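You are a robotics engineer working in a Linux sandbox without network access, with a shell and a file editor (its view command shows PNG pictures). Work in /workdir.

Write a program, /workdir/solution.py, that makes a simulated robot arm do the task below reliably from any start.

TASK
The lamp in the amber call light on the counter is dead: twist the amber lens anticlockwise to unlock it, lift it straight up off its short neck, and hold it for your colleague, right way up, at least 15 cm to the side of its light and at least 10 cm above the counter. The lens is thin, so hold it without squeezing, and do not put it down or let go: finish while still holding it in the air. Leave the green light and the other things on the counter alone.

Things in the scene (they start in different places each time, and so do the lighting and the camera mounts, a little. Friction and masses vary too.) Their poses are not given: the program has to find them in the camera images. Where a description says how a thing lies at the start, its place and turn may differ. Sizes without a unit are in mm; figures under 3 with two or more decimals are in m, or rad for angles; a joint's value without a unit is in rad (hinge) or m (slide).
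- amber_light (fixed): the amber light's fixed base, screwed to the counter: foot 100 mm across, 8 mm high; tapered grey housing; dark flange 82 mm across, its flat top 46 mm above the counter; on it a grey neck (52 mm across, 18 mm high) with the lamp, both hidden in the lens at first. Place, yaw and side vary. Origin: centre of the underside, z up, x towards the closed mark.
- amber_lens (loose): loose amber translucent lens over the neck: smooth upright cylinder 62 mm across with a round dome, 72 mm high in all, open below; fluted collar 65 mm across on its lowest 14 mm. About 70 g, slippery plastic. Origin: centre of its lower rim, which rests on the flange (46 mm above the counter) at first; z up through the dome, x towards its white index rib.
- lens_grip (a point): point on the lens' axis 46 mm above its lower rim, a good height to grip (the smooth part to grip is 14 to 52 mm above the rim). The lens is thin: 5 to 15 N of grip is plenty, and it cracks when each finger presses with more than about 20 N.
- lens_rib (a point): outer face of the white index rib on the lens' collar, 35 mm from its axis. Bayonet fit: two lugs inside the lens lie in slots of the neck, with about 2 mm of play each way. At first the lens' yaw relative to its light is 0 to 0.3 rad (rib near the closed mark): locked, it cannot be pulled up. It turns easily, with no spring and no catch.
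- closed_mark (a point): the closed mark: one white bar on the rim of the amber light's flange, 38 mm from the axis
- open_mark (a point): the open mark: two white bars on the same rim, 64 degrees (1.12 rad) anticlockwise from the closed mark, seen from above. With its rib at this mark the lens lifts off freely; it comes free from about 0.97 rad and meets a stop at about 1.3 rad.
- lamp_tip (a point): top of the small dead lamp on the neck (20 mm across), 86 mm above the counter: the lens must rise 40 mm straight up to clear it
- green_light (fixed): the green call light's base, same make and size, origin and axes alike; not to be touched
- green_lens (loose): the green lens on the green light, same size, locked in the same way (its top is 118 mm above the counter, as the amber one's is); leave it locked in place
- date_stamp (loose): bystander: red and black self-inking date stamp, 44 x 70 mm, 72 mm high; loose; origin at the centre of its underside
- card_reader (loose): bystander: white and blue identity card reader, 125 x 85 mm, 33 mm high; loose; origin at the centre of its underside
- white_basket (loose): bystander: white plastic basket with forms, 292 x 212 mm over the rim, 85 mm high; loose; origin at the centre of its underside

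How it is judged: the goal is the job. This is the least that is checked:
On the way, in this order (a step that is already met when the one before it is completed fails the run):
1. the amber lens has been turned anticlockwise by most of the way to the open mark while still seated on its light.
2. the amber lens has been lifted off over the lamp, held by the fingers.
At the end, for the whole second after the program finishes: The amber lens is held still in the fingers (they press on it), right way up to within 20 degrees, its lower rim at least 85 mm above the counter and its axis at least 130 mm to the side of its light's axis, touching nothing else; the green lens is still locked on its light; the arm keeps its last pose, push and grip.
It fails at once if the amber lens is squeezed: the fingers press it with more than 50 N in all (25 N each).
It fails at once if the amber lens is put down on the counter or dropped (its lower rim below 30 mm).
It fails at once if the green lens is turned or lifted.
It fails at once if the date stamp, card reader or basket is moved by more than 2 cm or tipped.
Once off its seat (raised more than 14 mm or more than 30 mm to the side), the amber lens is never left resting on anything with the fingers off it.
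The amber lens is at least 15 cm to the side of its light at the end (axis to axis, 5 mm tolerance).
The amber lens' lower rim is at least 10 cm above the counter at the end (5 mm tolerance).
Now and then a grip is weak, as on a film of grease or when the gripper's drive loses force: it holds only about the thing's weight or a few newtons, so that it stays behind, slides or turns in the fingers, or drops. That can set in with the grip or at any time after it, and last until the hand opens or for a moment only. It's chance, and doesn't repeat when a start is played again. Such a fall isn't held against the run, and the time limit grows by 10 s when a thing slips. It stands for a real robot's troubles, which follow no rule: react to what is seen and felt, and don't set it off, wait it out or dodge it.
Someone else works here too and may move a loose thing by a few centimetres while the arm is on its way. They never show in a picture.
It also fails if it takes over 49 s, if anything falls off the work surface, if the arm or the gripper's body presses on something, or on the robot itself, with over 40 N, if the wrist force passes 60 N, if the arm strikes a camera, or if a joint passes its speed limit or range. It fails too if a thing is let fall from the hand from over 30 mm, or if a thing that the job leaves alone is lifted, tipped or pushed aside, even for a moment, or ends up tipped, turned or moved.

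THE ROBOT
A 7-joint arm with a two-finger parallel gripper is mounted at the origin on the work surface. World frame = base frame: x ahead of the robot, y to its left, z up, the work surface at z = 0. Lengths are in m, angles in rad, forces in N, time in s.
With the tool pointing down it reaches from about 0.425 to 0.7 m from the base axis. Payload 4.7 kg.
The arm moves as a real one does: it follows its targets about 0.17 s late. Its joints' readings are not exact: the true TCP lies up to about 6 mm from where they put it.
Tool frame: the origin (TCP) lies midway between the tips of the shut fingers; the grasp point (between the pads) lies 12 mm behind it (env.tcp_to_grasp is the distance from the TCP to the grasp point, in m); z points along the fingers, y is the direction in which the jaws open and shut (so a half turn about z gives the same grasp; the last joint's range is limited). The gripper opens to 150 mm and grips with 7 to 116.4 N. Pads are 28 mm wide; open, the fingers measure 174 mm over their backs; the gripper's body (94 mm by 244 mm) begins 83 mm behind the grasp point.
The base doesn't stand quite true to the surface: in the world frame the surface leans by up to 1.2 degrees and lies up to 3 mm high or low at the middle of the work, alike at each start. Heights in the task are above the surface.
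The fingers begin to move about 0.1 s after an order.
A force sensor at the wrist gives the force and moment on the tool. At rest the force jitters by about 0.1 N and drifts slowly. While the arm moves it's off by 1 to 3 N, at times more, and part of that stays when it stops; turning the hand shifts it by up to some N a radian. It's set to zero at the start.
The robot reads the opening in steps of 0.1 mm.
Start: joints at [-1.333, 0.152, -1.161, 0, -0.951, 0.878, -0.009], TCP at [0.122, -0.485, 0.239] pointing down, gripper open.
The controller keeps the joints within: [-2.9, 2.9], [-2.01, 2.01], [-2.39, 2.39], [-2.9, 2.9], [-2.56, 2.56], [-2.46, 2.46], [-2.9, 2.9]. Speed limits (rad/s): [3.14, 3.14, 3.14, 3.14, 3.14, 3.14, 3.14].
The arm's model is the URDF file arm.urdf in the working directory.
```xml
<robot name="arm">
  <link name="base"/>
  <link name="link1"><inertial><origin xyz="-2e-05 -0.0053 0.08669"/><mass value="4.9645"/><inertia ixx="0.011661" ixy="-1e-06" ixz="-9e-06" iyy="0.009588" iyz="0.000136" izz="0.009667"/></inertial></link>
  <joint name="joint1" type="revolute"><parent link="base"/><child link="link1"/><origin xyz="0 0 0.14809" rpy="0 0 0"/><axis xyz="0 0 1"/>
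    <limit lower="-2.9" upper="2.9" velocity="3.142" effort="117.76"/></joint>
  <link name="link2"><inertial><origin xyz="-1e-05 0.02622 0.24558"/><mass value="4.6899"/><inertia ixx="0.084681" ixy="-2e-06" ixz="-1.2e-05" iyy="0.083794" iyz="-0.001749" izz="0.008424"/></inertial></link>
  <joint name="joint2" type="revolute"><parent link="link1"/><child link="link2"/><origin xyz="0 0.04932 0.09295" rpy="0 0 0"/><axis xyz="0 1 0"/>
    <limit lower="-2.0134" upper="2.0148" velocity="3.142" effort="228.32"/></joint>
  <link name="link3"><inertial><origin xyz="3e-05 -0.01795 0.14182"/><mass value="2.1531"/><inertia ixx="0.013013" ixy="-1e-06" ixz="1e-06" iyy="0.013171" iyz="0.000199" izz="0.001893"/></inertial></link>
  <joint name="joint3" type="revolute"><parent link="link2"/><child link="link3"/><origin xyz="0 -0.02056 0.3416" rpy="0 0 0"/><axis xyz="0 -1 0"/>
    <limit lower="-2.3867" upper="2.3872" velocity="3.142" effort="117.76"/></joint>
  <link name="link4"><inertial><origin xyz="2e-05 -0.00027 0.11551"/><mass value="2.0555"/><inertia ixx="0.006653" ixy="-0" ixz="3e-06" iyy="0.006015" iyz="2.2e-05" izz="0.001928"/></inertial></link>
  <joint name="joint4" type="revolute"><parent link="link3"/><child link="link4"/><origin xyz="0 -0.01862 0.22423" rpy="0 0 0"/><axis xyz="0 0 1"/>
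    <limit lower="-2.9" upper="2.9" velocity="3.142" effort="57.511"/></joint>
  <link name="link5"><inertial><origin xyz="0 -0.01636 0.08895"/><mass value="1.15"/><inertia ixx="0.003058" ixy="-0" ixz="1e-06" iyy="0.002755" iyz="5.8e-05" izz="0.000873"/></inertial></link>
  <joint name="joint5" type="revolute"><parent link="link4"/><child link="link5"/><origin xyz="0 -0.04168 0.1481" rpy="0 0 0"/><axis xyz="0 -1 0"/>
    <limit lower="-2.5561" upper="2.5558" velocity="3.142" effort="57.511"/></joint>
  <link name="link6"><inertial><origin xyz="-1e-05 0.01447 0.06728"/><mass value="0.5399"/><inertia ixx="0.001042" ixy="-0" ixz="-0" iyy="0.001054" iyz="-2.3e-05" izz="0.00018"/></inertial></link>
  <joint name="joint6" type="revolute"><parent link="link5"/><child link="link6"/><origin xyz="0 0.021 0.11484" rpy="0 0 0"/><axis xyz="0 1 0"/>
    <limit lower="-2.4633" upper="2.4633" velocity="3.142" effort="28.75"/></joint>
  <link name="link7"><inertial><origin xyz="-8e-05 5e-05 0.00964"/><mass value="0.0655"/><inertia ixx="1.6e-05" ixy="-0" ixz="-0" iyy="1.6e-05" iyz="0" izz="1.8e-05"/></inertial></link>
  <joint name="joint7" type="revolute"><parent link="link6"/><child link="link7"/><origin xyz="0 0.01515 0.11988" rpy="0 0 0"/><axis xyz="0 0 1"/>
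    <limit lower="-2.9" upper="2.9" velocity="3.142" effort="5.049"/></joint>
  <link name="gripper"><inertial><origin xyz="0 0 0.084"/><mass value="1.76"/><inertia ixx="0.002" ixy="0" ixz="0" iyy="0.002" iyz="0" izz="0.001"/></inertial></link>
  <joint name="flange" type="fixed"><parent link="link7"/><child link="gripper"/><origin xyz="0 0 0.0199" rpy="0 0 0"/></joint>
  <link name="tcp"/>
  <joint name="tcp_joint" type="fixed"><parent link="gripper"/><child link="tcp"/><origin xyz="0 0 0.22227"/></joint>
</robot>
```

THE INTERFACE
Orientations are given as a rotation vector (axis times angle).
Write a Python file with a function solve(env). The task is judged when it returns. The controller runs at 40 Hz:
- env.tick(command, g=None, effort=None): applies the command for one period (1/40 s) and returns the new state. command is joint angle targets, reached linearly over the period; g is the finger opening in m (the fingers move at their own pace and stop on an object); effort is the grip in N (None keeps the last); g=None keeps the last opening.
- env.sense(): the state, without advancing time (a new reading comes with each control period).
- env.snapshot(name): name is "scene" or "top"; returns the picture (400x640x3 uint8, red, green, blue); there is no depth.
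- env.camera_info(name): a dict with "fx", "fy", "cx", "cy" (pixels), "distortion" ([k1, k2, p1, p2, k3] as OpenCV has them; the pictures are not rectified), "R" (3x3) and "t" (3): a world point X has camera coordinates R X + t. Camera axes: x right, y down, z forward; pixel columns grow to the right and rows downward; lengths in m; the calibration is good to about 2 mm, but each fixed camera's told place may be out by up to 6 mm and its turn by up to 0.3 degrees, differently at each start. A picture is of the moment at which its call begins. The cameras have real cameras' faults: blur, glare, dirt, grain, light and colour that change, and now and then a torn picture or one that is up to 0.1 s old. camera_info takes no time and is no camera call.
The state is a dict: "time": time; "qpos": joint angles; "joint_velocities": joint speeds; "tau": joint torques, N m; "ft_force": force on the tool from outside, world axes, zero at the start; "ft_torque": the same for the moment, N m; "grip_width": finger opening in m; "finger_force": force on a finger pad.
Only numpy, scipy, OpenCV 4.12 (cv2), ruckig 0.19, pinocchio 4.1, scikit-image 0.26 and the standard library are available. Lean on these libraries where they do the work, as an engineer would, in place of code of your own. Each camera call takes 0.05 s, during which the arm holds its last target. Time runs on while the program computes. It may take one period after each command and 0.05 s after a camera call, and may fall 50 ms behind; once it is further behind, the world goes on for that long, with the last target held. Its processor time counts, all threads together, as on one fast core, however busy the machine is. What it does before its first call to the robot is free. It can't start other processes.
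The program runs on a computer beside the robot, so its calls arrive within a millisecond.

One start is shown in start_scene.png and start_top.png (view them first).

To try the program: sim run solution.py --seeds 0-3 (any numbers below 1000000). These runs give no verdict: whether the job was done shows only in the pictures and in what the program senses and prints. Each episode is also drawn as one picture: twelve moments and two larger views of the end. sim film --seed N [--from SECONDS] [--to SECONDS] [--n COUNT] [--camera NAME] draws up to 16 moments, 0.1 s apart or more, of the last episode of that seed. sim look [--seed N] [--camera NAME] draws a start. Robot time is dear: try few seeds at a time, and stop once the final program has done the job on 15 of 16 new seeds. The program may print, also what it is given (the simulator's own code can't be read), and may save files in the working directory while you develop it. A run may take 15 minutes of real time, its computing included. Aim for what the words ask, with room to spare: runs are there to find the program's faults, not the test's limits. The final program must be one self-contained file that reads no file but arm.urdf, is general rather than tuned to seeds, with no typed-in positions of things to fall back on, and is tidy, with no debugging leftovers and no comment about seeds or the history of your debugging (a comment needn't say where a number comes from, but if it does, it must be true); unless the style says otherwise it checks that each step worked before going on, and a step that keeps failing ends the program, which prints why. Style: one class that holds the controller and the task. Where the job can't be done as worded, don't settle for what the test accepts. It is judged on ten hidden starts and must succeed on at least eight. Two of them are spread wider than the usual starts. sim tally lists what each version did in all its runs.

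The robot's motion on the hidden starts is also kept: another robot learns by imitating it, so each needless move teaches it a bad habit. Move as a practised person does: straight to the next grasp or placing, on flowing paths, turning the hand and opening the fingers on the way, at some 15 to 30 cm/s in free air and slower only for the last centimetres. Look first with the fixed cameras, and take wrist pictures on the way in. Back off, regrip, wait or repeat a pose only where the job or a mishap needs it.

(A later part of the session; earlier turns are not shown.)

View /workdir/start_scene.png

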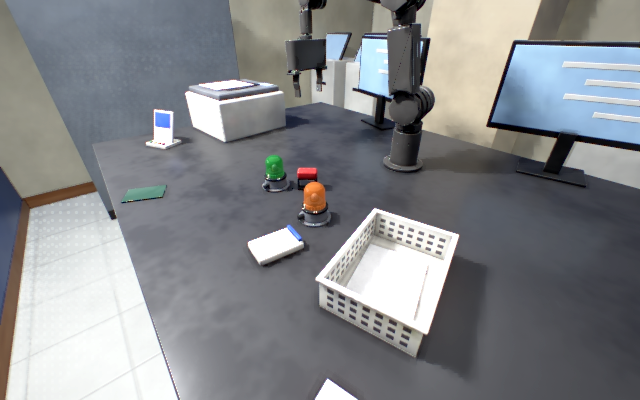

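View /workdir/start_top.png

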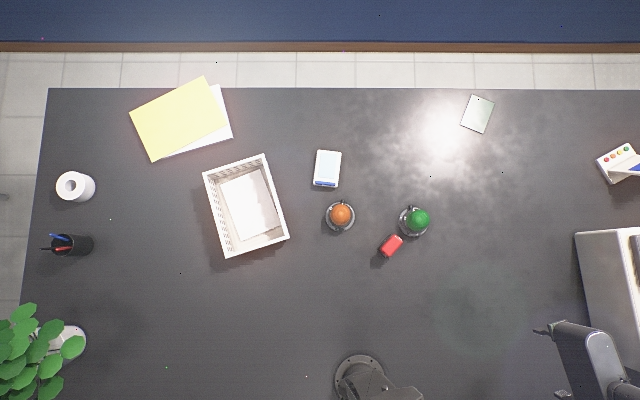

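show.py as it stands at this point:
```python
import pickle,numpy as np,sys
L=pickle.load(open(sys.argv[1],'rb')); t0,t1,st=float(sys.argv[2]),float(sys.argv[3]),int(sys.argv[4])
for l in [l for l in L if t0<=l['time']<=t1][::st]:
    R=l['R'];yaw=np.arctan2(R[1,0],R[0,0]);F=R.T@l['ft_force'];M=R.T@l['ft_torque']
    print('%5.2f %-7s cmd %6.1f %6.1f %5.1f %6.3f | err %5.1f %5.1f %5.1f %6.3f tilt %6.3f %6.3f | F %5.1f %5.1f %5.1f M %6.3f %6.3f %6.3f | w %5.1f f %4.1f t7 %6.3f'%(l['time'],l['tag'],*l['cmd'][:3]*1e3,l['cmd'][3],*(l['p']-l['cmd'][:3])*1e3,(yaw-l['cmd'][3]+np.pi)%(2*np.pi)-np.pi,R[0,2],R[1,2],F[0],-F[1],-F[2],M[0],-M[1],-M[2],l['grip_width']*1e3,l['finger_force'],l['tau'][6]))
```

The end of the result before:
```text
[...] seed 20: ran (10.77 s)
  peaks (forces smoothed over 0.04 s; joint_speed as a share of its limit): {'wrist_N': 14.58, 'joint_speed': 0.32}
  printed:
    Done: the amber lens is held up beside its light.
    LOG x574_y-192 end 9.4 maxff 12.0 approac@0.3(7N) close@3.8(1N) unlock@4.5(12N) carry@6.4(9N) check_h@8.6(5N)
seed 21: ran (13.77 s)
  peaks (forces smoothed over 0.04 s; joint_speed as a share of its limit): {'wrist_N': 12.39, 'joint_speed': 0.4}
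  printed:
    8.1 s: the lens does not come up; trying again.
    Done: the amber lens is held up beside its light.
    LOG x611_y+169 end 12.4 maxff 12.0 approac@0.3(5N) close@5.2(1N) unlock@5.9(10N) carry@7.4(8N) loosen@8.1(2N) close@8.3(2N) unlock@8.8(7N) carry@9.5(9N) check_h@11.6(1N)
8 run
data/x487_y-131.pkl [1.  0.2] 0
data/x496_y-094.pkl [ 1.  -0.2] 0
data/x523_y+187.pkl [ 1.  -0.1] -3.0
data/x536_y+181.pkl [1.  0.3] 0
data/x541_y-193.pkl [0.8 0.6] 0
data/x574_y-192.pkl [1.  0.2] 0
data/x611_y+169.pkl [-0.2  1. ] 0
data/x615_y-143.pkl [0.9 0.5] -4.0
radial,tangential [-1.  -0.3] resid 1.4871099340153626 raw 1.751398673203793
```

```bash
cd /workdir; python3 show.py data/x611_y+169.pkl 5.6 9.9 2;echo; python3 show.py data/x615_y-143.pkl 4.6 7 3;echo; python3 show.py data/x536_y+181.pkl 9.2 10.4 2
```

```text
 5.60 close   cmd  616.4  165.3  90.3 -2.714 | err   0.1   0.1   0.2  0.001 tilt  0.000  0.000 | F  -0.5   0.3   3.0 M  0.042  0.057 -0.001 | w  74.9 f  0.0 t7  0.249
 5.65 close   cmd  616.4  165.3  90.3 -2.714 | err   0.1   0.1   0.1  0.000 tilt  0.000  0.000 | F  -0.4  -0.1   3.2 M  0.022  0.057  0.004 | w  70.9 f  0.0 t7  0.125
 5.70 close   cmd  616.4  165.3  90.3 -2.714 | err   0.1   0.1   0.1  0.000 tilt  0.000  0.000 | F  -0.1  -0.0   3.0 M  0.023  0.054 -0.009 | w  66.9 f  0.0 t7  0.184
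 5.75 close   cmd  616.4  165.3  90.3 -2.714 | err   0.0   0.1   0.1  0.000 tilt  0.000  0.000 | F  -0.4  -0.1   3.3 M  0.001  0.049  0.008 | w  63.0 f  7.9 t7  0.151
 5.80 close   cmd  616.4  165.3  90.3 -2.714 | err   0.0   0.1   0.1  0.000 tilt  0.000  0.000 | F  -0.3   0.1   3.1 M  0.008  0.047  0.025 | w  62.8 f 12.0 t7  0.209
 5.85 close   cmd  616.4  165.3  90.3 -2.714 | err   0.0   0.1   0.1  0.000 tilt  0.000  0.000 | F  -0.4   0.3   3.1 M  0.034  0.034  0.016 | w  62.8 f 12.0 t7  0.231
 5.90 unlock  cmd  616.4  165.3  90.3 -2.706 | err   0.0   0.1   0.1 -0.007 tilt  0.000  0.000 | F  -0.3   0.3   3.0 M  0.012  0.038  0.002 | w  62.8 f 12.0 t7  0.180
 5.95 unlock  cmd  616.4  165.3  90.3 -2.689 | err   0.0   0.1   0.1 -0.025 tilt  0.000  0.000 | F  -0.4   0.1   3.6 M  0.035  0.039 -0.006 | w  62.8 f 12.0 t7 -0.060
 6.00 unlock  cmd  616.4  165.3  90.3 -2.661 | err   0.0   0.1   0.1 -0.051 tilt  0.000  0.000 | F  -0.2   0.1   3.3 M  0.016  0.037 -0.005 | w  62.8 f 12.0 t7 -0.206
 6.05 unlock  cmd  616.4  165.3  90.3 -2.624 | err   0.0   0.1   0.1 -0.082 tilt  0.000  0.000 | F   0.6   0.2   3.0 M  0.007  0.055  0.008 | w  62.8 f 12.0 t7 -0.181
 6.10 unlock  cmd  616.4  165.3  90.3 -2.576 | err   0.0   0.1   0.1 -0.110 tilt  0.000  0.000 | F  -0.1  -0.4   4.0 M  0.028  0.023 -0.018 | w  62.8 f 12.0 t7 -0.231
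 6.15 unlock  cmd  616.4  165.3  90.3 -2.526 | err   0.0   0.1   0.1 -0.133 tilt  0.000  0.000 | F   0.3  -0.4   4.0 M  0.076  0.007 -0.031 | w  62.8 f 12.0 t7 -0.212
 6.20 unlock  cmd  616.4  165.3  90.3 -2.476 | err   0.0   0.1   0.1 -0.148 tilt  0.000  0.000 | F   0.3  -1.0   3.6 M  0.069 -0.029 -0.022 | w  62.8 f 12.0 t7 -0.213
 6.25 unlock  cmd  616.4  165.3  90.3 -2.426 | err   0.0   0.1   0.1 -0.156 tilt  0.000  0.000 | F   1.1  -0.2   3.8 M  0.067 -0.019 -0.036 | w  62.8 f 12.0 t7 -0.186
 6.30 unlock  cmd  616.4  165.3  90.3 -2.376 | err   0.0   0.1   0.1 -0.161 tilt  0.000  0.000 | F   0.7  -0.5   3.5 M  0.069 -0.051 -0.004 | w  62.8 f 12.0 t7 -0.214
 6.35 unlock  cmd  616.4  165.3  90.3 -2.326 | err   0.0   0.1   0.1 -0.164 tilt  0.000  0.000 | F   0.0  -0.3   4.0 M -0.043 -0.016 -0.023 | w  62.8 f 12.0 t7 -0.241
 6.40 unlock  cmd  616.4  165.3  90.3 -2.276 | err  -0.1   0.3   0.2 -0.165 tilt  0.000  0.000 | F   0.1  -2.1   3.9 M -0.182  0.055 -0.015 | w  62.8 f 12.0 t7 -0.233
 6.45 unlock  cmd  616.4  165.3  90.3 -2.226 | err  -0.2   0.4   0.2 -0.165 tilt -0.000  0.000 | F   0.1  -0.9   4.6 M -0.071  0.031 -0.014 | w  62.8 f 12.0 t7 -0.230
 6.50 unlock  cmd  616.4  165.3  90.3 -2.176 | err  -0.5   0.6   0.2 -0.166 tilt -0.001  0.000 | F  -1.7  -2.3   5.6 M -0.641  0.303 -0.062 | w  62.8 f 12.0 t7 -0.280
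 6.55 unlock  cmd  616.4  165.3  90.4 -2.126 | err  -1.1   0.6   0.2 -0.166 tilt -0.003 -0.000 | F  -1.8  -1.0   5.2 M -0.531  0.322 -0.044 | w  62.8 f 12.0 t7 -0.253
 6.60 unlock  cmd  616.4  165.5  90.4 -2.076 | err  -1.6   0.5   0.2 -0.165 tilt -0.004 -0.001 | F  -2.9  -2.4   5.9 M -0.548  0.374 -0.066 | w  62.8 f 12.0 t7 -0.232
 6.65 unlock  cmd  616.4  165.8  90.5 -2.026 | err  -1.7   0.5   0.2 -0.166 tilt -0.004 -0.000 | F  -2.2  -2.7   5.4 M -0.747  0.556 -0.082 | w  62.8 f 12.0 t7 -0.319
 6.70 unlock  cmd  616.4  166.0  90.6 -1.976 | err  -1.8   0.6   0.1 -0.165 tilt -0.004 -0.000 | F  -2.2  -2.6   6.5 M -0.744  0.669 -0.094 | w  62.8 f 12.0 t7 -0.287
 6.75 unlock  cmd  616.4  166.3  90.8 -1.926 | err  -1.8   0.6  -0.1 -0.165 tilt -0.004 -0.000 | F  -2.9  -3.7   6.5 M -0.767  0.771 -0.129 | w  62.8 f 12.0 t7 -0.359
 6.80 unlock  cmd  616.4  166.6  91.0 -1.876 | err  -1.9   0.5  -0.2 -0.165 tilt -0.004 -0.000 | F  -3.2  -3.3   6.9 M -0.829  0.815 -0.112 | w  62.8 f 12.0 t7 -0.301
 6.85 unlock  cmd  616.4  167.0  91.3 -1.826 | err  -2.4   0.2  -0.5 -0.165 tilt -0.005 -0.001 | F  -3.6  -3.1   7.1 M -0.642  0.731 -0.086 | w  62.8 f 12.0 t7 -0.271
 6.90 unlock  cmd  616.4  167.4  91.6 -1.778 | err  -3.1  -0.3  -0.8 -0.163 tilt -0.007 -0.001 | F  -3.4  -2.3   5.9 M -0.485  0.622 -0.076 | w  62.8 f 12.0 t7 -0.277
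 6.95 unlock  cmd  616.4  167.7  91.7 -1.738 | err  -3.2  -0.4  -0.8 -0.154 tilt -0.007 -0.001 | F  -3.2  -2.0   6.0 M -0.352  0.619 -0.076 | w  62.8 f 12.0 t7 -0.269
 7.00 unlock  cmd  616.4  168.0  91.8 -1.704 | err  -3.3  -0.4  -1.0 -0.139 tilt -0.007 -0.001 | F  -3.1  -1.9   6.1 M -0.334  0.532 -0.082 | w  62.8 f 12.0 t7 -0.249
 7.05 unlock  cmd  616.4  168.2  91.9 -1.678 | err  -3.8  -0.5  -1.1 -0.121 tilt -0.008 -0.002 | F  -1.9  -0.9   6.6 M -0.384  0.409 -0.087 | w  62.8 f 12.0 t7 -0.306
 7.10 unlock  cmd  616.3  168.2  92.2 -1.653 | err  -4.3  -0.4  -1.4 -0.108 tilt -0.010 -0.002 | F  -1.2  -5.4   8.2 M -1.148  0.327 -0.247 | w  62.8 f 12.0 t7 -0.459
 7.15 unlock  cmd  615.7  168.4  92.8 -1.667 | err  -4.5  -0.1  -1.9 -0.060 tilt -0.011 -0.002 | F  -2.6  -5.7   9.7 M -1.435  0.484 -0.268 | w  62.8 f 12.0 t7 -0.529
 7.20 unlock  cmd  615.2  168.6  93.5 -1.720 | err  -4.3  -0.2  -2.7  0.016 tilt -0.012 -0.003 | F  -2.4  -6.4  10.5 M -1.462  0.456 -0.680 | w  62.9 f 12.0 t7 -0.973
 7.25 unlock  cmd  614.5  168.8  94.4 -1.772 | err  -3.6  -0.4  -3.5  0.074 tilt -0.012 -0.003 | F  -2.0  -6.1  10.4 M -1.377  0.386 -0.690 | w  62.9 f 12.0 t7 -0.469
 7.30 unlock  cmd  614.0  168.9  95.1 -1.825 | err  -3.0  -0.4  -4.3  0.115 tilt -0.012 -0.003 | F  -0.6  -3.9   8.6 M -1.064  0.133 -0.183 | w  62.8 f 12.0 t7  0.074
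 7.35 unlock  cmd  613.7  168.9  95.6 -1.878 | err  -2.2  -0.1  -4.8  0.138 tilt -0.011 -0.003 | F   0.1  -1.4   7.5 M -0.287  0.147 -0.011 | w  62.8 f 12.0 t7  0.185
 7.40 carry   cmd  613.7  168.9  95.8 -1.904 | err  -1.5   0.1  -5.0  0.127 tilt -0.009 -0.002 | F   0.0   0.5   6.9 M  0.026  0.151 -0.010 | w  62.8 f 12.0 t7  0.214
 7.45 carry   cmd  613.7  168.9  96.0 -1.904 | err  -0.7   0.3  -5.3  0.091 tilt -0.006 -0.002 | F   0.0  -0.0   5.8 M  0.032  0.090  0.013 | w  62.8 f 12.0 t7  0.167
 7.50 carry   cmd  613.7  168.9  96.8 -1.904 | err   0.1   0.6  -6.1  0.056 tilt -0.004 -0.001 | F  -0.6   0.2   5.7 M  0.005  0.068  0.004 | w  62.8 f 12.0 t7  0.172
 7.55 carry   cmd  613.7  168.9  98.5 -1.904 | err   0.2   0.6  -7.8  0.036 tilt -0.004 -0.001 | F  -0.3   0.1   5.8 M  0.056  0.057  0.001 | w  62.8 f 12.0 t7  0.176
 7.60 carry   cmd  613.7  168.9 101.5 -1.904 | err   0.3   0.6 -10.8  0.023 tilt -0.003 -0.001 | F  -0.3  -0.3   6.1 M  0.063  0.049  0.034 | w  62.8 f 12.0 t7  0.162
 7.65 carry   cmd  613.7  168.9 105.8 -1.904 | err   0.3   0.6 -15.1  0.016 tilt -0.003 -0.001 | F  -0.3  -0.0   5.7 M  0.056  0.067  0.013 | w  62.8 f 12.0 t7  0.160
 7.70 carry   cmd  613.7  168.9 111.0 -1.904 | err  -0.1   0.4 -20.1  0.012 tilt -0.004 -0.001 | F  -1.2   2.1   2.1 M  0.307  0.117  0.020 | w  62.8 f 12.0 t7  0.157
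 7.75 carry   cmd  613.7  168.9 116.8 -1.904 | err  -2.9  -0.4 -24.7  0.008 tilt -0.011 -0.003 | F   0.5  -0.3   0.3 M  0.012 -0.022 -0.009 | w  62.8 f 12.0 t7  0.184
 7.80 carry   cmd  613.7  168.9  95.8 -1.904 | err  -3.1  -0.5   0.5  0.006 tilt -0.012 -0.003 | F  -0.9  -0.3   0.5 M  0.076  0.158 -0.009 | w  62.8 f 12.0 t7  0.188
 7.85 carry   cmd  613.7  168.9  95.8 -1.904 | err  -2.5  -0.6   7.3  0.004 tilt -0.010 -0.003 | F  -0.2  -0.3   6.8 M -0.025 -0.008  0.003 | w  62.8 f 12.0 t7  0.185
 7.90 carry   cmd  613.7  168.9  95.8 -1.904 | err  -0.7  -0.2   9.9  0.003 tilt -0.003 -0.001 | F   0.0   0.5   7.7 M  0.106 -0.008  0.004 | w  62.8 f 12.0 t7  0.115
 7.95 carry   cmd  613.7  168.9  95.8 -1.904 | err   0.3   0.2   6.7  0.003 tilt -0.001 -0.000 | F  -2.0   1.7   0.5 M  0.217  0.195  0.000 | w  62.8 f 12.0 t7  0.140
 8.00 carry   cmd  613.7  168.9  95.8 -1.904 | err  -1.0  -0.2   5.2  0.002 tilt -0.003 -0.001 | F   0.3  -0.6   0.8 M  0.026 -0.004  0.009 | w  62.8 f 12.0 t7  0.170
 8.05 carry   cmd  613.7  168.9  95.8 -1.904 | err  -1.4  -0.4   5.6  0.002 tilt -0.004 -0.001 | F   0.8  -0.3   4.0 M  0.018 -0.017 -0.006 | w  62.8 f 12.0 t7  0.133
 8.10 loosen  cmd  613.7  168.9  95.8 -1.904 | err  -0.8  -0.2   4.3  0.002 tilt -0.002 -0.001 | F  -0.1  -0.3   1.8 M  0.085  0.040  0.003 | w  62.8 f 12.0 t7  0.207
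 8.15 loosen  cmd  613.7  168.9  95.8 -1.904 | err   0.2   0.0   3.1  0.001 tilt  0.001  0.000 | F  -0.4   0.4   0.8 M  0.051  0.012  0.014 | w  62.8 f 12.0 t7  0.198
 8.20 loosen  cmd  613.7  168.9  95.8 -1.904 | err   0.2   0.1   3.0  0.000 tilt  0.001  0.000 | F   0.1  -0.2   3.0 M  0.014 -0.011  0.021 | w  64.4 f  0.0 t7  0.192
 8.25 loosen  cmd  613.7  168.9  95.8 -1.904 | err   0.7   0.2   2.9 -0.000 tilt  0.003  0.001 | F  -0.2   0.5   3.3 M  0.043  0.044 -0.007 | w  71.5 f  0.0 t7  0.183
 8.30 loosen  cmd  613.7  168.9  95.8 -1.904 | err   1.3   0.3   2.3 -0.000 tilt  0.004  0.001 | F  -0.2   0.6   2.6 M  0.078  0.045  0.007 | w  75.7 f  0.0 t7  0.156
 8.35 close   cmd  613.7  168.9  95.8 -1.904 | err   1.6   0.4   2.1 -0.000 tilt  0.005  0.001 | F   0.1   0.4   2.8 M  0.068  0.020  0.018 | w  77.3 f  0.0 t7  0.190
 8.40 close   cmd  613.7  168.9  95.8 -1.904 | err   1.6   0.4   2.0 -0.000 tilt  0.005  0.001 | F   0.1   0.4   3.2 M  0.063  0.004  0.010 | w  77.7 f  0.0 t7  0.180
 8.45 close   cmd  613.7  168.9  95.8 -1.904 | err   1.5   0.3   1.8 -0.000 tilt  0.005  0.001 | F   0.3   0.3   2.9 M  0.057  0.004 -0.001 | w  76.7 f  0.0 t7  0.171
 8.50 close   cmd  613.7  168.9  95.8 -1.904 | err   1.3   0.3   1.6  0.000 tilt  0.005  0.001 | F   0.6   0.2   3.2 M  0.048  0.009  0.018 | w  73.4 f  0.0 t7  0.175
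 8.55 close   cmd  613.7  168.9  95.8 -1.904 | err   1.2   0.3   1.5  0.000 tilt  0.004  0.001 | F   0.2  -0.0   3.1 M -0.010 -0.012  0.008 | w  69.5 f  0.1 t7  0.156
 8.60 close   cmd  613.7  168.9  95.8 -1.904 | err   1.2   0.3   1.5 -0.000 tilt  0.004  0.001 | F   0.1   0.4   3.0 M -0.048  0.031 -0.009 | w  65.6 f  0.4 t7  0.149
 8.65 close   cmd  613.7  168.9  95.8 -1.904 | err  -0.6  -0.1   1.4 -0.005 tilt -0.000 -0.000 | F   1.7   0.1   2.7 M  0.151 -0.125  0.001 | w  62.7 f  7.0 t7  0.211
 8.70 close   cmd  613.7  168.9  95.8 -1.904 | err  -0.9  -0.1   1.5 -0.005 tilt -0.001 -0.000 | F  -0.3   0.3   3.5 M -0.018  0.060  0.007 | w  62.5 f 12.0 t7  0.171
 8.75 close   cmd  613.7  168.9  95.8 -1.904 | err  -0.8  -0.1   1.5 -0.005 tilt -0.001 -0.000 | F   0.2  -0.3   4.8 M -0.054  0.020 -0.005 | w  62.5 f 12.0 t7  0.197
 8.80 unlock  cmd  613.7  168.9  95.9 -1.896 | err  -0.9  -0.1   1.3 -0.012 tilt -0.001 -0.000 | F   0.1  -0.3   6.3 M -0.004 -0.054  0.003 | w  62.5 f 12.0 t7  0.225
 8.85 unlock  cmd  613.7  168.9  96.1 -1.879 | err  -0.9  -0.1   1.1 -0.030 tilt -0.002 -0.000 | F   0.1  -0.4   6.8 M -0.012 -0.002 -0.002 | w  62.5 f 12.0 t7 -0.156
 8.90 unlock  cmd  613.7  168.9  96.4 -1.851 | err  -0.9  -0.1   0.8 -0.057 tilt -0.002 -0.000 | F   0.2  -0.3   6.9 M  0.004 -0.023 -0.006 | w  62.5 f 12.0 t7 -0.189
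 8.95 unlock  cmd  613.7  168.9  96.7 -1.814 | err  -0.8  -0.2   0.5 -0.087 tilt -0.001 -0.000 | F   0.6   0.2   6.7 M  0.131 -0.104 -0.051 | w  62.5 f 12.0 t7 -0.231
 9.00 unlock  cmd  613.7  168.9  97.0 -1.766 | err  -0.8  -0.3   0.2 -0.116 tilt -0.001 -0.000 | F   0.4   0.4   6.8 M  0.121 -0.094 -0.009 | w  62.5 f 12.0 t7 -0.170
 9.05 unlock  cmd  613.7  168.9  97.3 -1.716 | err  -0.7  -0.5  -0.0 -0.139 tilt -0.001 -0.000 | F   0.8   0.1   6.6 M  0.133 -0.106 -0.024 | w  62.5 f 12.0 t7 -0.181
 9.10 unlock  cmd  613.7  168.9  97.5 -1.666 | err  -0.7  -0.7  -0.3 -0.154 tilt -0.001 -0.000 | F   1.3   0.6   6.8 M  0.030 -0.040 -0.025 | w  62.5 f 12.0 t7 -0.236
 9.15 unlock  cmd  613.7  168.9  97.8 -1.616 | err  -1.7  -0.9  -0.6 -0.163 tilt -0.004 -0.001 | F  -1.6   0.1   7.9 M -0.073  0.121 -0.061 | w  62.5 f 12.0 t7 -0.271
 9.20 unlock  cmd  613.7  168.9  98.3 -1.566 | err  -2.6  -0.7  -1.1 -0.168 tilt -0.007 -0.001 | F  -2.1  -2.6   9.7 M -0.855  0.244 -0.205 | w  62.5 f 12.0 t7 -0.426
 9.25 unlock  cmd  613.5  169.0  99.0 -1.516 | err  -3.0  -0.1  -1.8 -0.174 tilt -0.008 -0.002 | F   0.0  -2.9   8.6 M -0.591 -0.247 -0.728 | w  62.5 f 12.0 t7 -1.082
 9.30 unlock  cmd  613.2  169.2  99.6 -1.583 | err  -3.1   0.0  -2.5 -0.060 tilt -0.009 -0.001 | F  -3.7  -3.7   8.3 M -0.991  0.956 -0.838 | w  62.6 f 12.0 t7 -1.156
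 9.35 unlock  cmd  613.0  169.6 100.1 -1.650 | err  -3.1  -0.1  -3.1  0.039 tilt -0.009 -0.001 | F  -5.1  -3.9   7.3 M -0.933  1.175 -0.818 | w  62.6 f 12.0 t7 -1.155
 9.40 unlock  cmd  612.7  170.1 100.4 -1.717 | err  -2.9  -0.5  -3.4  0.108 tilt -0.009 -0.002 | F  -3.9  -2.8   6.2 M -0.692  0.902 -0.595 | w  62.6 f 12.0 t7 -0.309
 9.45 unlock  cmd  612.6  170.3 100.5 -1.784 | err  -2.7  -0.7  -3.5  0.153 tilt -0.009 -0.002 | F  -1.1  -0.9   4.8 M -0.262  0.339 -0.025 | w  62.6 f 12.0 t7  0.178
 9.50 unlock  cmd  612.6  170.3 100.5 -1.850 | err  -2.2  -0.7  -3.6  0.179 tilt -0.007 -0.002 | F  -0.5   0.7   5.3 M  0.081  0.116  0.009 | w  62.6 f 12.0 t7  0.196
 9.55 carry   cmd  612.6  170.3 100.5 -1.850 | err  -1.3  -0.5  -3.7  0.133 tilt -0.005 -0.001 | F  -0.1   0.6   4.0 M  0.073  0.024  0.012 | w  62.6 f 12.0 t7  0.190
 9.60 carry   cmd  612.6  170.3 101.0 -1.850 | err  -0.6  -0.3  -4.1  0.080 tilt -0.003 -0.001 | F   0.2   1.3   3.3 M  0.054 -0.034 -0.021 | w  62.6 f 12.0 t7  0.176
 9.65 carry   cmd  612.6  170.3 102.2 -1.850 | err  -0.6  -0.3  -5.3  0.043 tilt -0.003 -0.001 | F  -0.1   1.0   4.0 M  0.017 -0.060 -0.001 | w  62.6 f 12.0 t7  0.166
 9.70 carry   cmd  612.6  170.3 104.5 -1.850 | err  -0.6  -0.3  -7.6  0.022 tilt -0.003 -0.001 | F  -0.6   1.2   3.7 M  0.078 -0.021  0.011 | w  62.6 f 12.0 t7  0.148
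 9.75 carry   cmd  612.6  170.3 108.2 -1.850 | err  -0.7  -0.5 -11.3  0.010 tilt -0.003 -0.001 | F   0.1   0.2   3.6 M  0.074 -0.020  0.011 | w  62.6 f 12.0 t7  0.159
 9.80 carry   cmd  612.6  170.3 113.0 -1.850 | err  -0.8  -0.6 -16.0  0.004 tilt -0.004 -0.001 | F  -0.2   0.1   1.4 M  0.133  0.053  0.014 | w  62.6 f 12.0 t7  0.147
 9.85 carry   cmd  612.6  170.3 118.5 -1.850 | err  -1.8  -1.0 -20.5  0.001 tilt -0.007 -0.002 | F   0.1   0.9  -0.2 M  0.073  0.024  0.004 | w  62.6 f 12.0 t7  0.198
 9.90 carry   cmd  612.6  170.3 124.5 -1.850 | err  -2.5  -1.2 -23.2 -0.001 tilt -0.010 -0.003 | F   0.2   0.8  -0.3 M  0.042  0.009  0.007 | w  62.6 f 12.0 t7  0.154

 4.60 close   cmd  618.1 -148.7  89.4  1.824 | err  -1.5   0.2   0.1 -0.000 tilt -0.004  0.001 | F   0.6   0.3   3.5 M  0.039  0.018  0.001 | w  64.9 f  0.1 t7  0.157
 4.67 close   cmd  618.1 -148.7  89.4  1.824 | err  -2.9   0.4   0.1 -0.000 tilt -0.008  0.002 | F  -0.2  -0.2   2.6 M -0.043  0.041  0.019 | w  63.0 f 12.0 t7  0.157
 4.75 unlock  cmd  618.1 -148.7  89.4  1.827 | err  -2.8   0.4   0.1 -0.003 tilt -0.008  0.002 | F  -0.1  -0.3   3.2 M -0.065 -0.016  0.011 | w  63.0 f 12.0 t7  0.157
 4.83 unlock  cmd  618.1 -148.7  89.4  1.849 | err  -2.8   0.4   0.1 -0.025 tilt -0.008  0.002 | F  -0.2  -0.4   3.2 M -0.056 -0.005  0.000 | w  63.0 f 12.0 t7 -0.127
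 4.90 unlock  cmd  618.1 -148.7  89.4  1.894 | err  -2.2   0.2   0.1 -0.062 tilt -0.006  0.001 | F   0.1  -0.3   2.8 M -0.036  0.004 -0.033 | w  63.0 f 12.0 t7 -0.176
 4.97 unlock  cmd  618.1 -148.7  89.4  1.962 | err  -2.1   0.2   0.1 -0.111 tilt -0.006  0.001 | F  -0.6   0.0   3.1 M  0.089 -0.049  0.015 | w  63.0 f 12.0 t7 -0.125
 5.05 unlock  cmd  618.1 -148.7  89.4  2.037 | err  -2.2   0.2   0.1 -0.142 tilt -0.006  0.001 | F  -0.6   0.4   2.9 M  0.183 -0.078 -0.017 | w  63.0 f 12.0 t7 -0.167
 5.12 unlock  cmd  618.1 -148.7  89.4  2.112 | err  -2.3   0.2   0.1 -0.157 tilt -0.006  0.001 | F   0.2   1.3   3.9 M  0.334 -0.080 -0.022 | w  63.0 f 12.0 t7 -0.213
 5.20 unlock  cmd  618.1 -148.7  89.4  2.187 | err  -2.4   0.1   0.1 -0.163 tilt -0.007  0.001 | F   0.0   2.2   3.6 M  0.528 -0.025 -0.029 | w  63.0 f 12.0 t7 -0.226
 5.28 unlock  cmd  618.1 -148.7  89.4  2.262 | err  -2.6  -0.5   0.1 -0.167 tilt -0.007  0.001 | F   1.4   1.4   5.3 M  0.386 -0.339 -0.034 | w  63.0 f 12.0 t7 -0.215
 5.35 unlock  cmd  618.0 -148.7  89.6  2.337 | err  -2.6  -0.8  -0.1 -0.169 tilt -0.007  0.001 | F   1.9   1.4   5.9 M  0.505 -0.488 -0.033 | w  63.0 f 12.0 t7 -0.270
 5.42 unlock  cmd  617.9 -148.7  89.8  2.412 | err  -2.7  -0.8  -0.3 -0.169 tilt -0.007  0.001 | F   2.5   2.0   6.4 M  0.697 -0.640 -0.067 | w  63.0 f 12.0 t7 -0.216
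 5.50 unlock  cmd  617.4 -148.7  90.3  2.487 | err  -2.5  -0.8  -0.8 -0.169 tilt -0.008  0.002 | F   4.0   2.8   7.0 M  0.855 -0.959 -0.078 | w  63.0 f 12.0 t7 -0.240
 5.58 unlock  cmd  616.6 -148.7  90.9  2.562 | err  -1.8  -0.8  -1.3 -0.170 tilt -0.008  0.002 | F   5.5   2.8   8.8 M  1.001 -1.114 -0.073 | w  63.0 f 12.0 t7 -0.326
 5.65 unlock  cmd  615.6 -148.7  92.0  2.637 | err  -1.0  -1.1  -2.5 -0.170 tilt -0.008  0.002 | F   5.3   3.6  12.3 M  1.014 -1.141 -0.088 | w  63.0 f 12.0 t7 -0.305
 5.72 unlock  cmd  614.7 -148.7  93.5  2.712 | err  -0.3  -1.6  -4.0 -0.171 tilt -0.008  0.001 | F   3.8   1.3  15.2 M  0.925 -1.003 -0.086 | w  63.0 f 12.0 t7 -0.324
 5.80 unlock  cmd  614.3 -148.7  95.0  2.781 | err  -0.1  -2.2  -5.3 -0.165 tilt -0.007  0.001 | F   3.1   1.1  10.5 M  0.364 -0.443 -0.057 | w  63.0 f 12.0 t7 -0.190
 5.88 unlock  cmd  614.1 -148.7  95.9  2.833 | err  -0.2  -2.6  -6.1 -0.145 tilt -0.007  0.001 | F   1.4  -0.3   5.4 M  0.172 -0.097 -0.018 | w  63.0 f 12.0 t7 -0.175
 5.95 unlock  cmd  614.1 -148.7  96.0  2.872 | err  -0.6  -2.6  -6.0 -0.118 tilt -0.007  0.001 | F   0.0   0.3   3.2 M  0.028  0.049  0.007 | w  63.0 f 12.0 t7 -0.174
 6.03 unlock  cmd  614.1 -148.7  96.0  2.910 | err  -0.7  -2.4  -5.8 -0.101 tilt -0.007  0.001 | F  -0.2  -0.4   1.5 M -0.048  0.035 -0.007 | w  63.0 f 12.0 t7 -0.163
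 6.10 unlock  cmd  614.1 -148.7  96.0  2.947 | err  -0.5  -2.5  -5.6 -0.094 tilt -0.006  0.001 | F  -0.5   0.4   1.2 M -0.018  0.024 -0.005 | w  63.0 f 12.0 t7 -0.117
 6.17 unlock  cmd  614.1 -148.7  96.0  2.985 | err  -0.3  -2.6  -5.6 -0.090 tilt -0.005  0.001 | F  -0.2  -0.4   1.2 M -0.001 -0.023  0.013 | w  63.0 f 12.0 t7 -0.152
 6.25 unlock  cmd  614.1 -148.7  96.0  3.022 | err  -0.4  -2.6  -5.6 -0.089 tilt -0.006  0.001 | F  -0.4   0.7   1.8 M  0.120 -0.012 -0.002 | w  63.0 f 12.0 t7 -0.166
 6.33 unlock  cmd  614.1 -148.7  96.0  3.060 | err  -0.5  -2.7  -5.6 -0.091 tilt -0.006  0.001 | F  -0.3   1.4   2.5 M  0.125 -0.086 -0.014 | w  63.0 f 12.0 t7 -0.161
 6.40 unlock  cmd  614.1 -148.7  96.0  3.097 | err  -0.9  -2.8  -5.6 -0.094 tilt -0.007  0.001 | F  -0.7   1.1   2.2 M  0.088  0.027 -0.314 | w  63.0 f 12.0 t7 -0.538
 6.47 unlock  cmd  614.1 -148.7  96.0  3.058 | err  -0.6  -3.0  -5.6 -0.023 tilt -0.006  0.001 | F  -1.1  -1.6   2.1 M -0.335  0.060 -0.733 | w  63.0 f 12.0 t7 -1.022
 6.55 unlock  cmd  614.1 -148.7  96.0  2.982 | err  -0.2  -3.1  -5.5  0.069 tilt -0.004  0.001 | F  -0.2  -1.4   1.5 M -0.258  0.072 -0.738 | w  63.0 f 12.0 t7 -0.659
 6.62 unlock  cmd  614.1 -148.7  95.8  2.905 | err  -0.3  -3.0  -5.0  0.123 tilt -0.004  0.001 | F  -0.6   0.0   0.5 M -0.002 -0.058 -0.022 | w  63.0 f 12.0 t7  0.162
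 6.70 carry   cmd  614.1 -148.7  95.8  2.854 | err   0.1  -3.1  -3.9  0.119 tilt -0.002  0.000 | F  -0.9  -0.7   1.8 M -0.030  0.032 -0.008 | w  63.0 f 12.0 t7  0.193
 6.78 carry   cmd  614.1 -148.7  96.3  2.854 | err   0.4  -3.2  -4.5  0.056 tilt -0.001 -0.000 | F  -0.7  -0.1   2.0 M -0.020  0.030 -0.042 | w  63.0 f 12.0 t7  0.152
 6.85 carry   cmd  614.1 -148.7  98.4  2.854 | err   0.5  -3.2  -6.6  0.020 tilt -0.001 -0.000 | F  -0.2  -0.4   1.8 M -0.009  0.026 -0.019 | w  63.0 f 12.0 t7  0.148
 6.92 carry   cmd  614.1 -148.7 103.4  2.854 | err   0.4  -3.2 -11.4  0.005 tilt -0.001 -0.000 | F  -0.1   0.1   1.1 M -0.014  0.021 -0.012 | w  63.0 f 12.0 t7  0.163
 7.00 carry   cmd  614.1 -148.7 111.0  2.854 | err  -0.0  -2.8 -17.3 -0.001 tilt -0.000 -0.000 | F  -2.7   0.2   1.6 M -0.024  0.204 -0.001 | w  63.0 f 12.0 t7  0.167

 9.20 carry   cmd  572.8   77.5 177.8 -2.994 | err  -8.5  31.1   1.0  0.002 tilt  0.002  0.000 | F  -0.5  -0.4   1.1 M  0.014  0.063  0.017 | w  63.0 f 12.0 t7 -0.194
 9.25 carry   cmd  574.8   67.8 178.4 -2.994 | err  -8.1  31.2   1.0  0.001 tilt  0.002  0.000 | F  -0.9   0.1   1.6 M -0.016  0.067  0.003 | w  63.0 f 12.0 t7 -0.182
 9.30 carry   cmd  576.6   58.1 178.9 -2.994 | err  -7.8  31.2   0.9  0.001 tilt  0.001  0.000 | F  -1.0  -0.0   1.9 M -0.014  0.095  0.008 | w  63.0 f 12.0 t7 -0.171
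 9.35 carry   cmd  578.3   48.3 179.5 -2.994 | err  -7.5  31.3   0.9  0.001 tilt  0.001  0.000 | F  -1.1   0.8   1.5 M -0.004  0.064  0.010 | w  63.0 f 12.0 t7 -0.210
 9.40 carry   cmd  579.7   38.8 180.0 -2.994 | err  -7.2  31.2   0.8  0.001 tilt  0.000  0.000 | F   0.5   1.3   3.5 M -0.012  0.080  0.016 | w  63.0 f 12.0 t7 -0.209
 9.45 carry   cmd  580.9   29.9 180.5 -2.994 | err  -6.8  30.4   0.8  0.001 tilt -0.000 -0.000 | F  -0.0   0.9   2.2 M -0.006  0.085  0.010 | w  63.0 f 12.0 t7 -0.208
 9.50 carry   cmd  581.9   21.9 180.9 -2.994 | err  -6.2  28.7   0.9  0.001 tilt -0.001 -0.000 | F   0.4   0.4   2.2 M  0.011  0.052  0.030 | w  63.0 f 12.0 t7 -0.166
 9.55 carry   cmd  582.6   15.3 181.3 -2.994 | err  -5.3  25.8   1.0  0.000 tilt -0.000 -0.000 | F   0.0   2.0   2.2 M  0.009  0.077 -0.003 | w  63.0 f 12.0 t7 -0.174
 9.60 carry   cmd  583.2   10.1 181.6 -2.994 | err  -4.4  21.6   1.3 -0.001 tilt -0.000 -0.000 | F   1.3   1.4   3.1 M  0.005  0.048 -0.001 | w  63.0 f 12.0 t7 -0.190
 9.65 carry   cmd  583.5    6.4 181.8 -2.994 | err  -3.4  16.1   1.4 -0.004 tilt  0.000  0.000 | F   0.1   1.4   2.2 M  0.014  0.072 -0.003 | w  63.0 f 12.0 t7 -0.176
 9.70 carry   cmd  583.7    4.2 181.9 -2.994 | err  -2.4   9.3   1.3 -0.008 tilt  0.001  0.000 | F  -0.2   0.5   2.1 M  0.023  0.084 -0.001 | w  63.0 f 12.0 t7 -0.207
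 9.75 carry   cmd  583.8    3.0 182.0 -2.994 | err  -1.7   1.4   1.0 -0.012 tilt  0.000 -0.005 | F  -0.8   1.6   1.7 M  0.192  0.069 -0.004 | w  63.0 f 12.0 t7 -0.199
 9.80 carry   cmd  583.8    2.6 182.0 -2.994 | err  -1.4  -2.5   0.9 -0.012 tilt -0.000 -0.008 | F   0.2   2.1   2.1 M  0.109  0.032  0.001 | w  63.0 f 12.0 t7 -0.178
 9.85 carry   cmd  583.8    2.6 182.0 -2.994 | err  -1.0  -1.8   0.7 -0.008 tilt -0.000 -0.004 | F  -0.6   2.2   2.4 M  0.194  0.060  0.006 | w  63.0 f 12.0 t7 -0.147
 9.90 check_h cmd  583.8    2.6 182.0 -2.994 | err  -0.7  -1.4   0.5 -0.005 tilt -0.000 -0.003 | F   0.3   3.4   2.0 M  0.346  0.037  0.014 | w  63.0 f 12.0 t7 -0.182
 9.95 check_h cmd  583.8    2.6 182.0 -2.994 | err  -0.6  -1.1   0.3 -0.003 tilt -0.000 -0.002 | F   0.5   3.4   2.1 M  0.325  0.012  0.019 | w  63.0 f 12.0 t7 -0.190
10.00 check_h cmd  583.8    2.6 182.0 -2.994 | err  -0.5  -0.9   0.2 -0.002 tilt -0.000 -0.002 | F   0.1   2.0   2.5 M  0.194  0.038  0.017 | w  63.0 f 12.0 t7 -0.157
10.05 check_h cmd  583.8    2.6 182.0 -2.994 | err  -0.3  -0.9   0.2 -0.001 tilt -0.000 -0.002 | F  -0.3  -0.0   2.5 M -0.049  0.071  0.015 | w  63.0 f 12.0 t7 -0.205
10.10 check_h cmd  583.8    2.6 182.0 -2.994 | err  -0.3  -0.9   0.1 -0.001 tilt -0.000 -0.002 | F  -0.2  -0.2   2.2 M -0.065  0.076  0.016 | w  63.0 f 12.0 t7 -0.166
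10.30 check_h cmd  583.8    2.6 182.0 -2.994 | err  -0.1  -0.6   0.0 -0.001 tilt -0.000 -0.001 | F  -0.1   0.3   2.5 M -0.017  0.054  0.013 | w  63.0 f 12.0 t7 -0.133
10.35 check_h cmd  583.8    2.6 182.0 -2.994 | err  -0.1  -0.4   0.0 -0.000 tilt -0.000 -0.000 | F   0.2   0.0   2.5 M -0.023  0.072  0.006 | w  63.0 f 12.0 t7 -0.151
10.40 check_h cmd  583.8    2.6 182.0 -2.994 | err  -0.1  -0.4   0.0 -0.000 tilt -0.000 -0.000 | F  -0.1   0.3   2.4 M -0.015  0.061  0.003 | w  63.0 f 12.0 t7 -0.131
```

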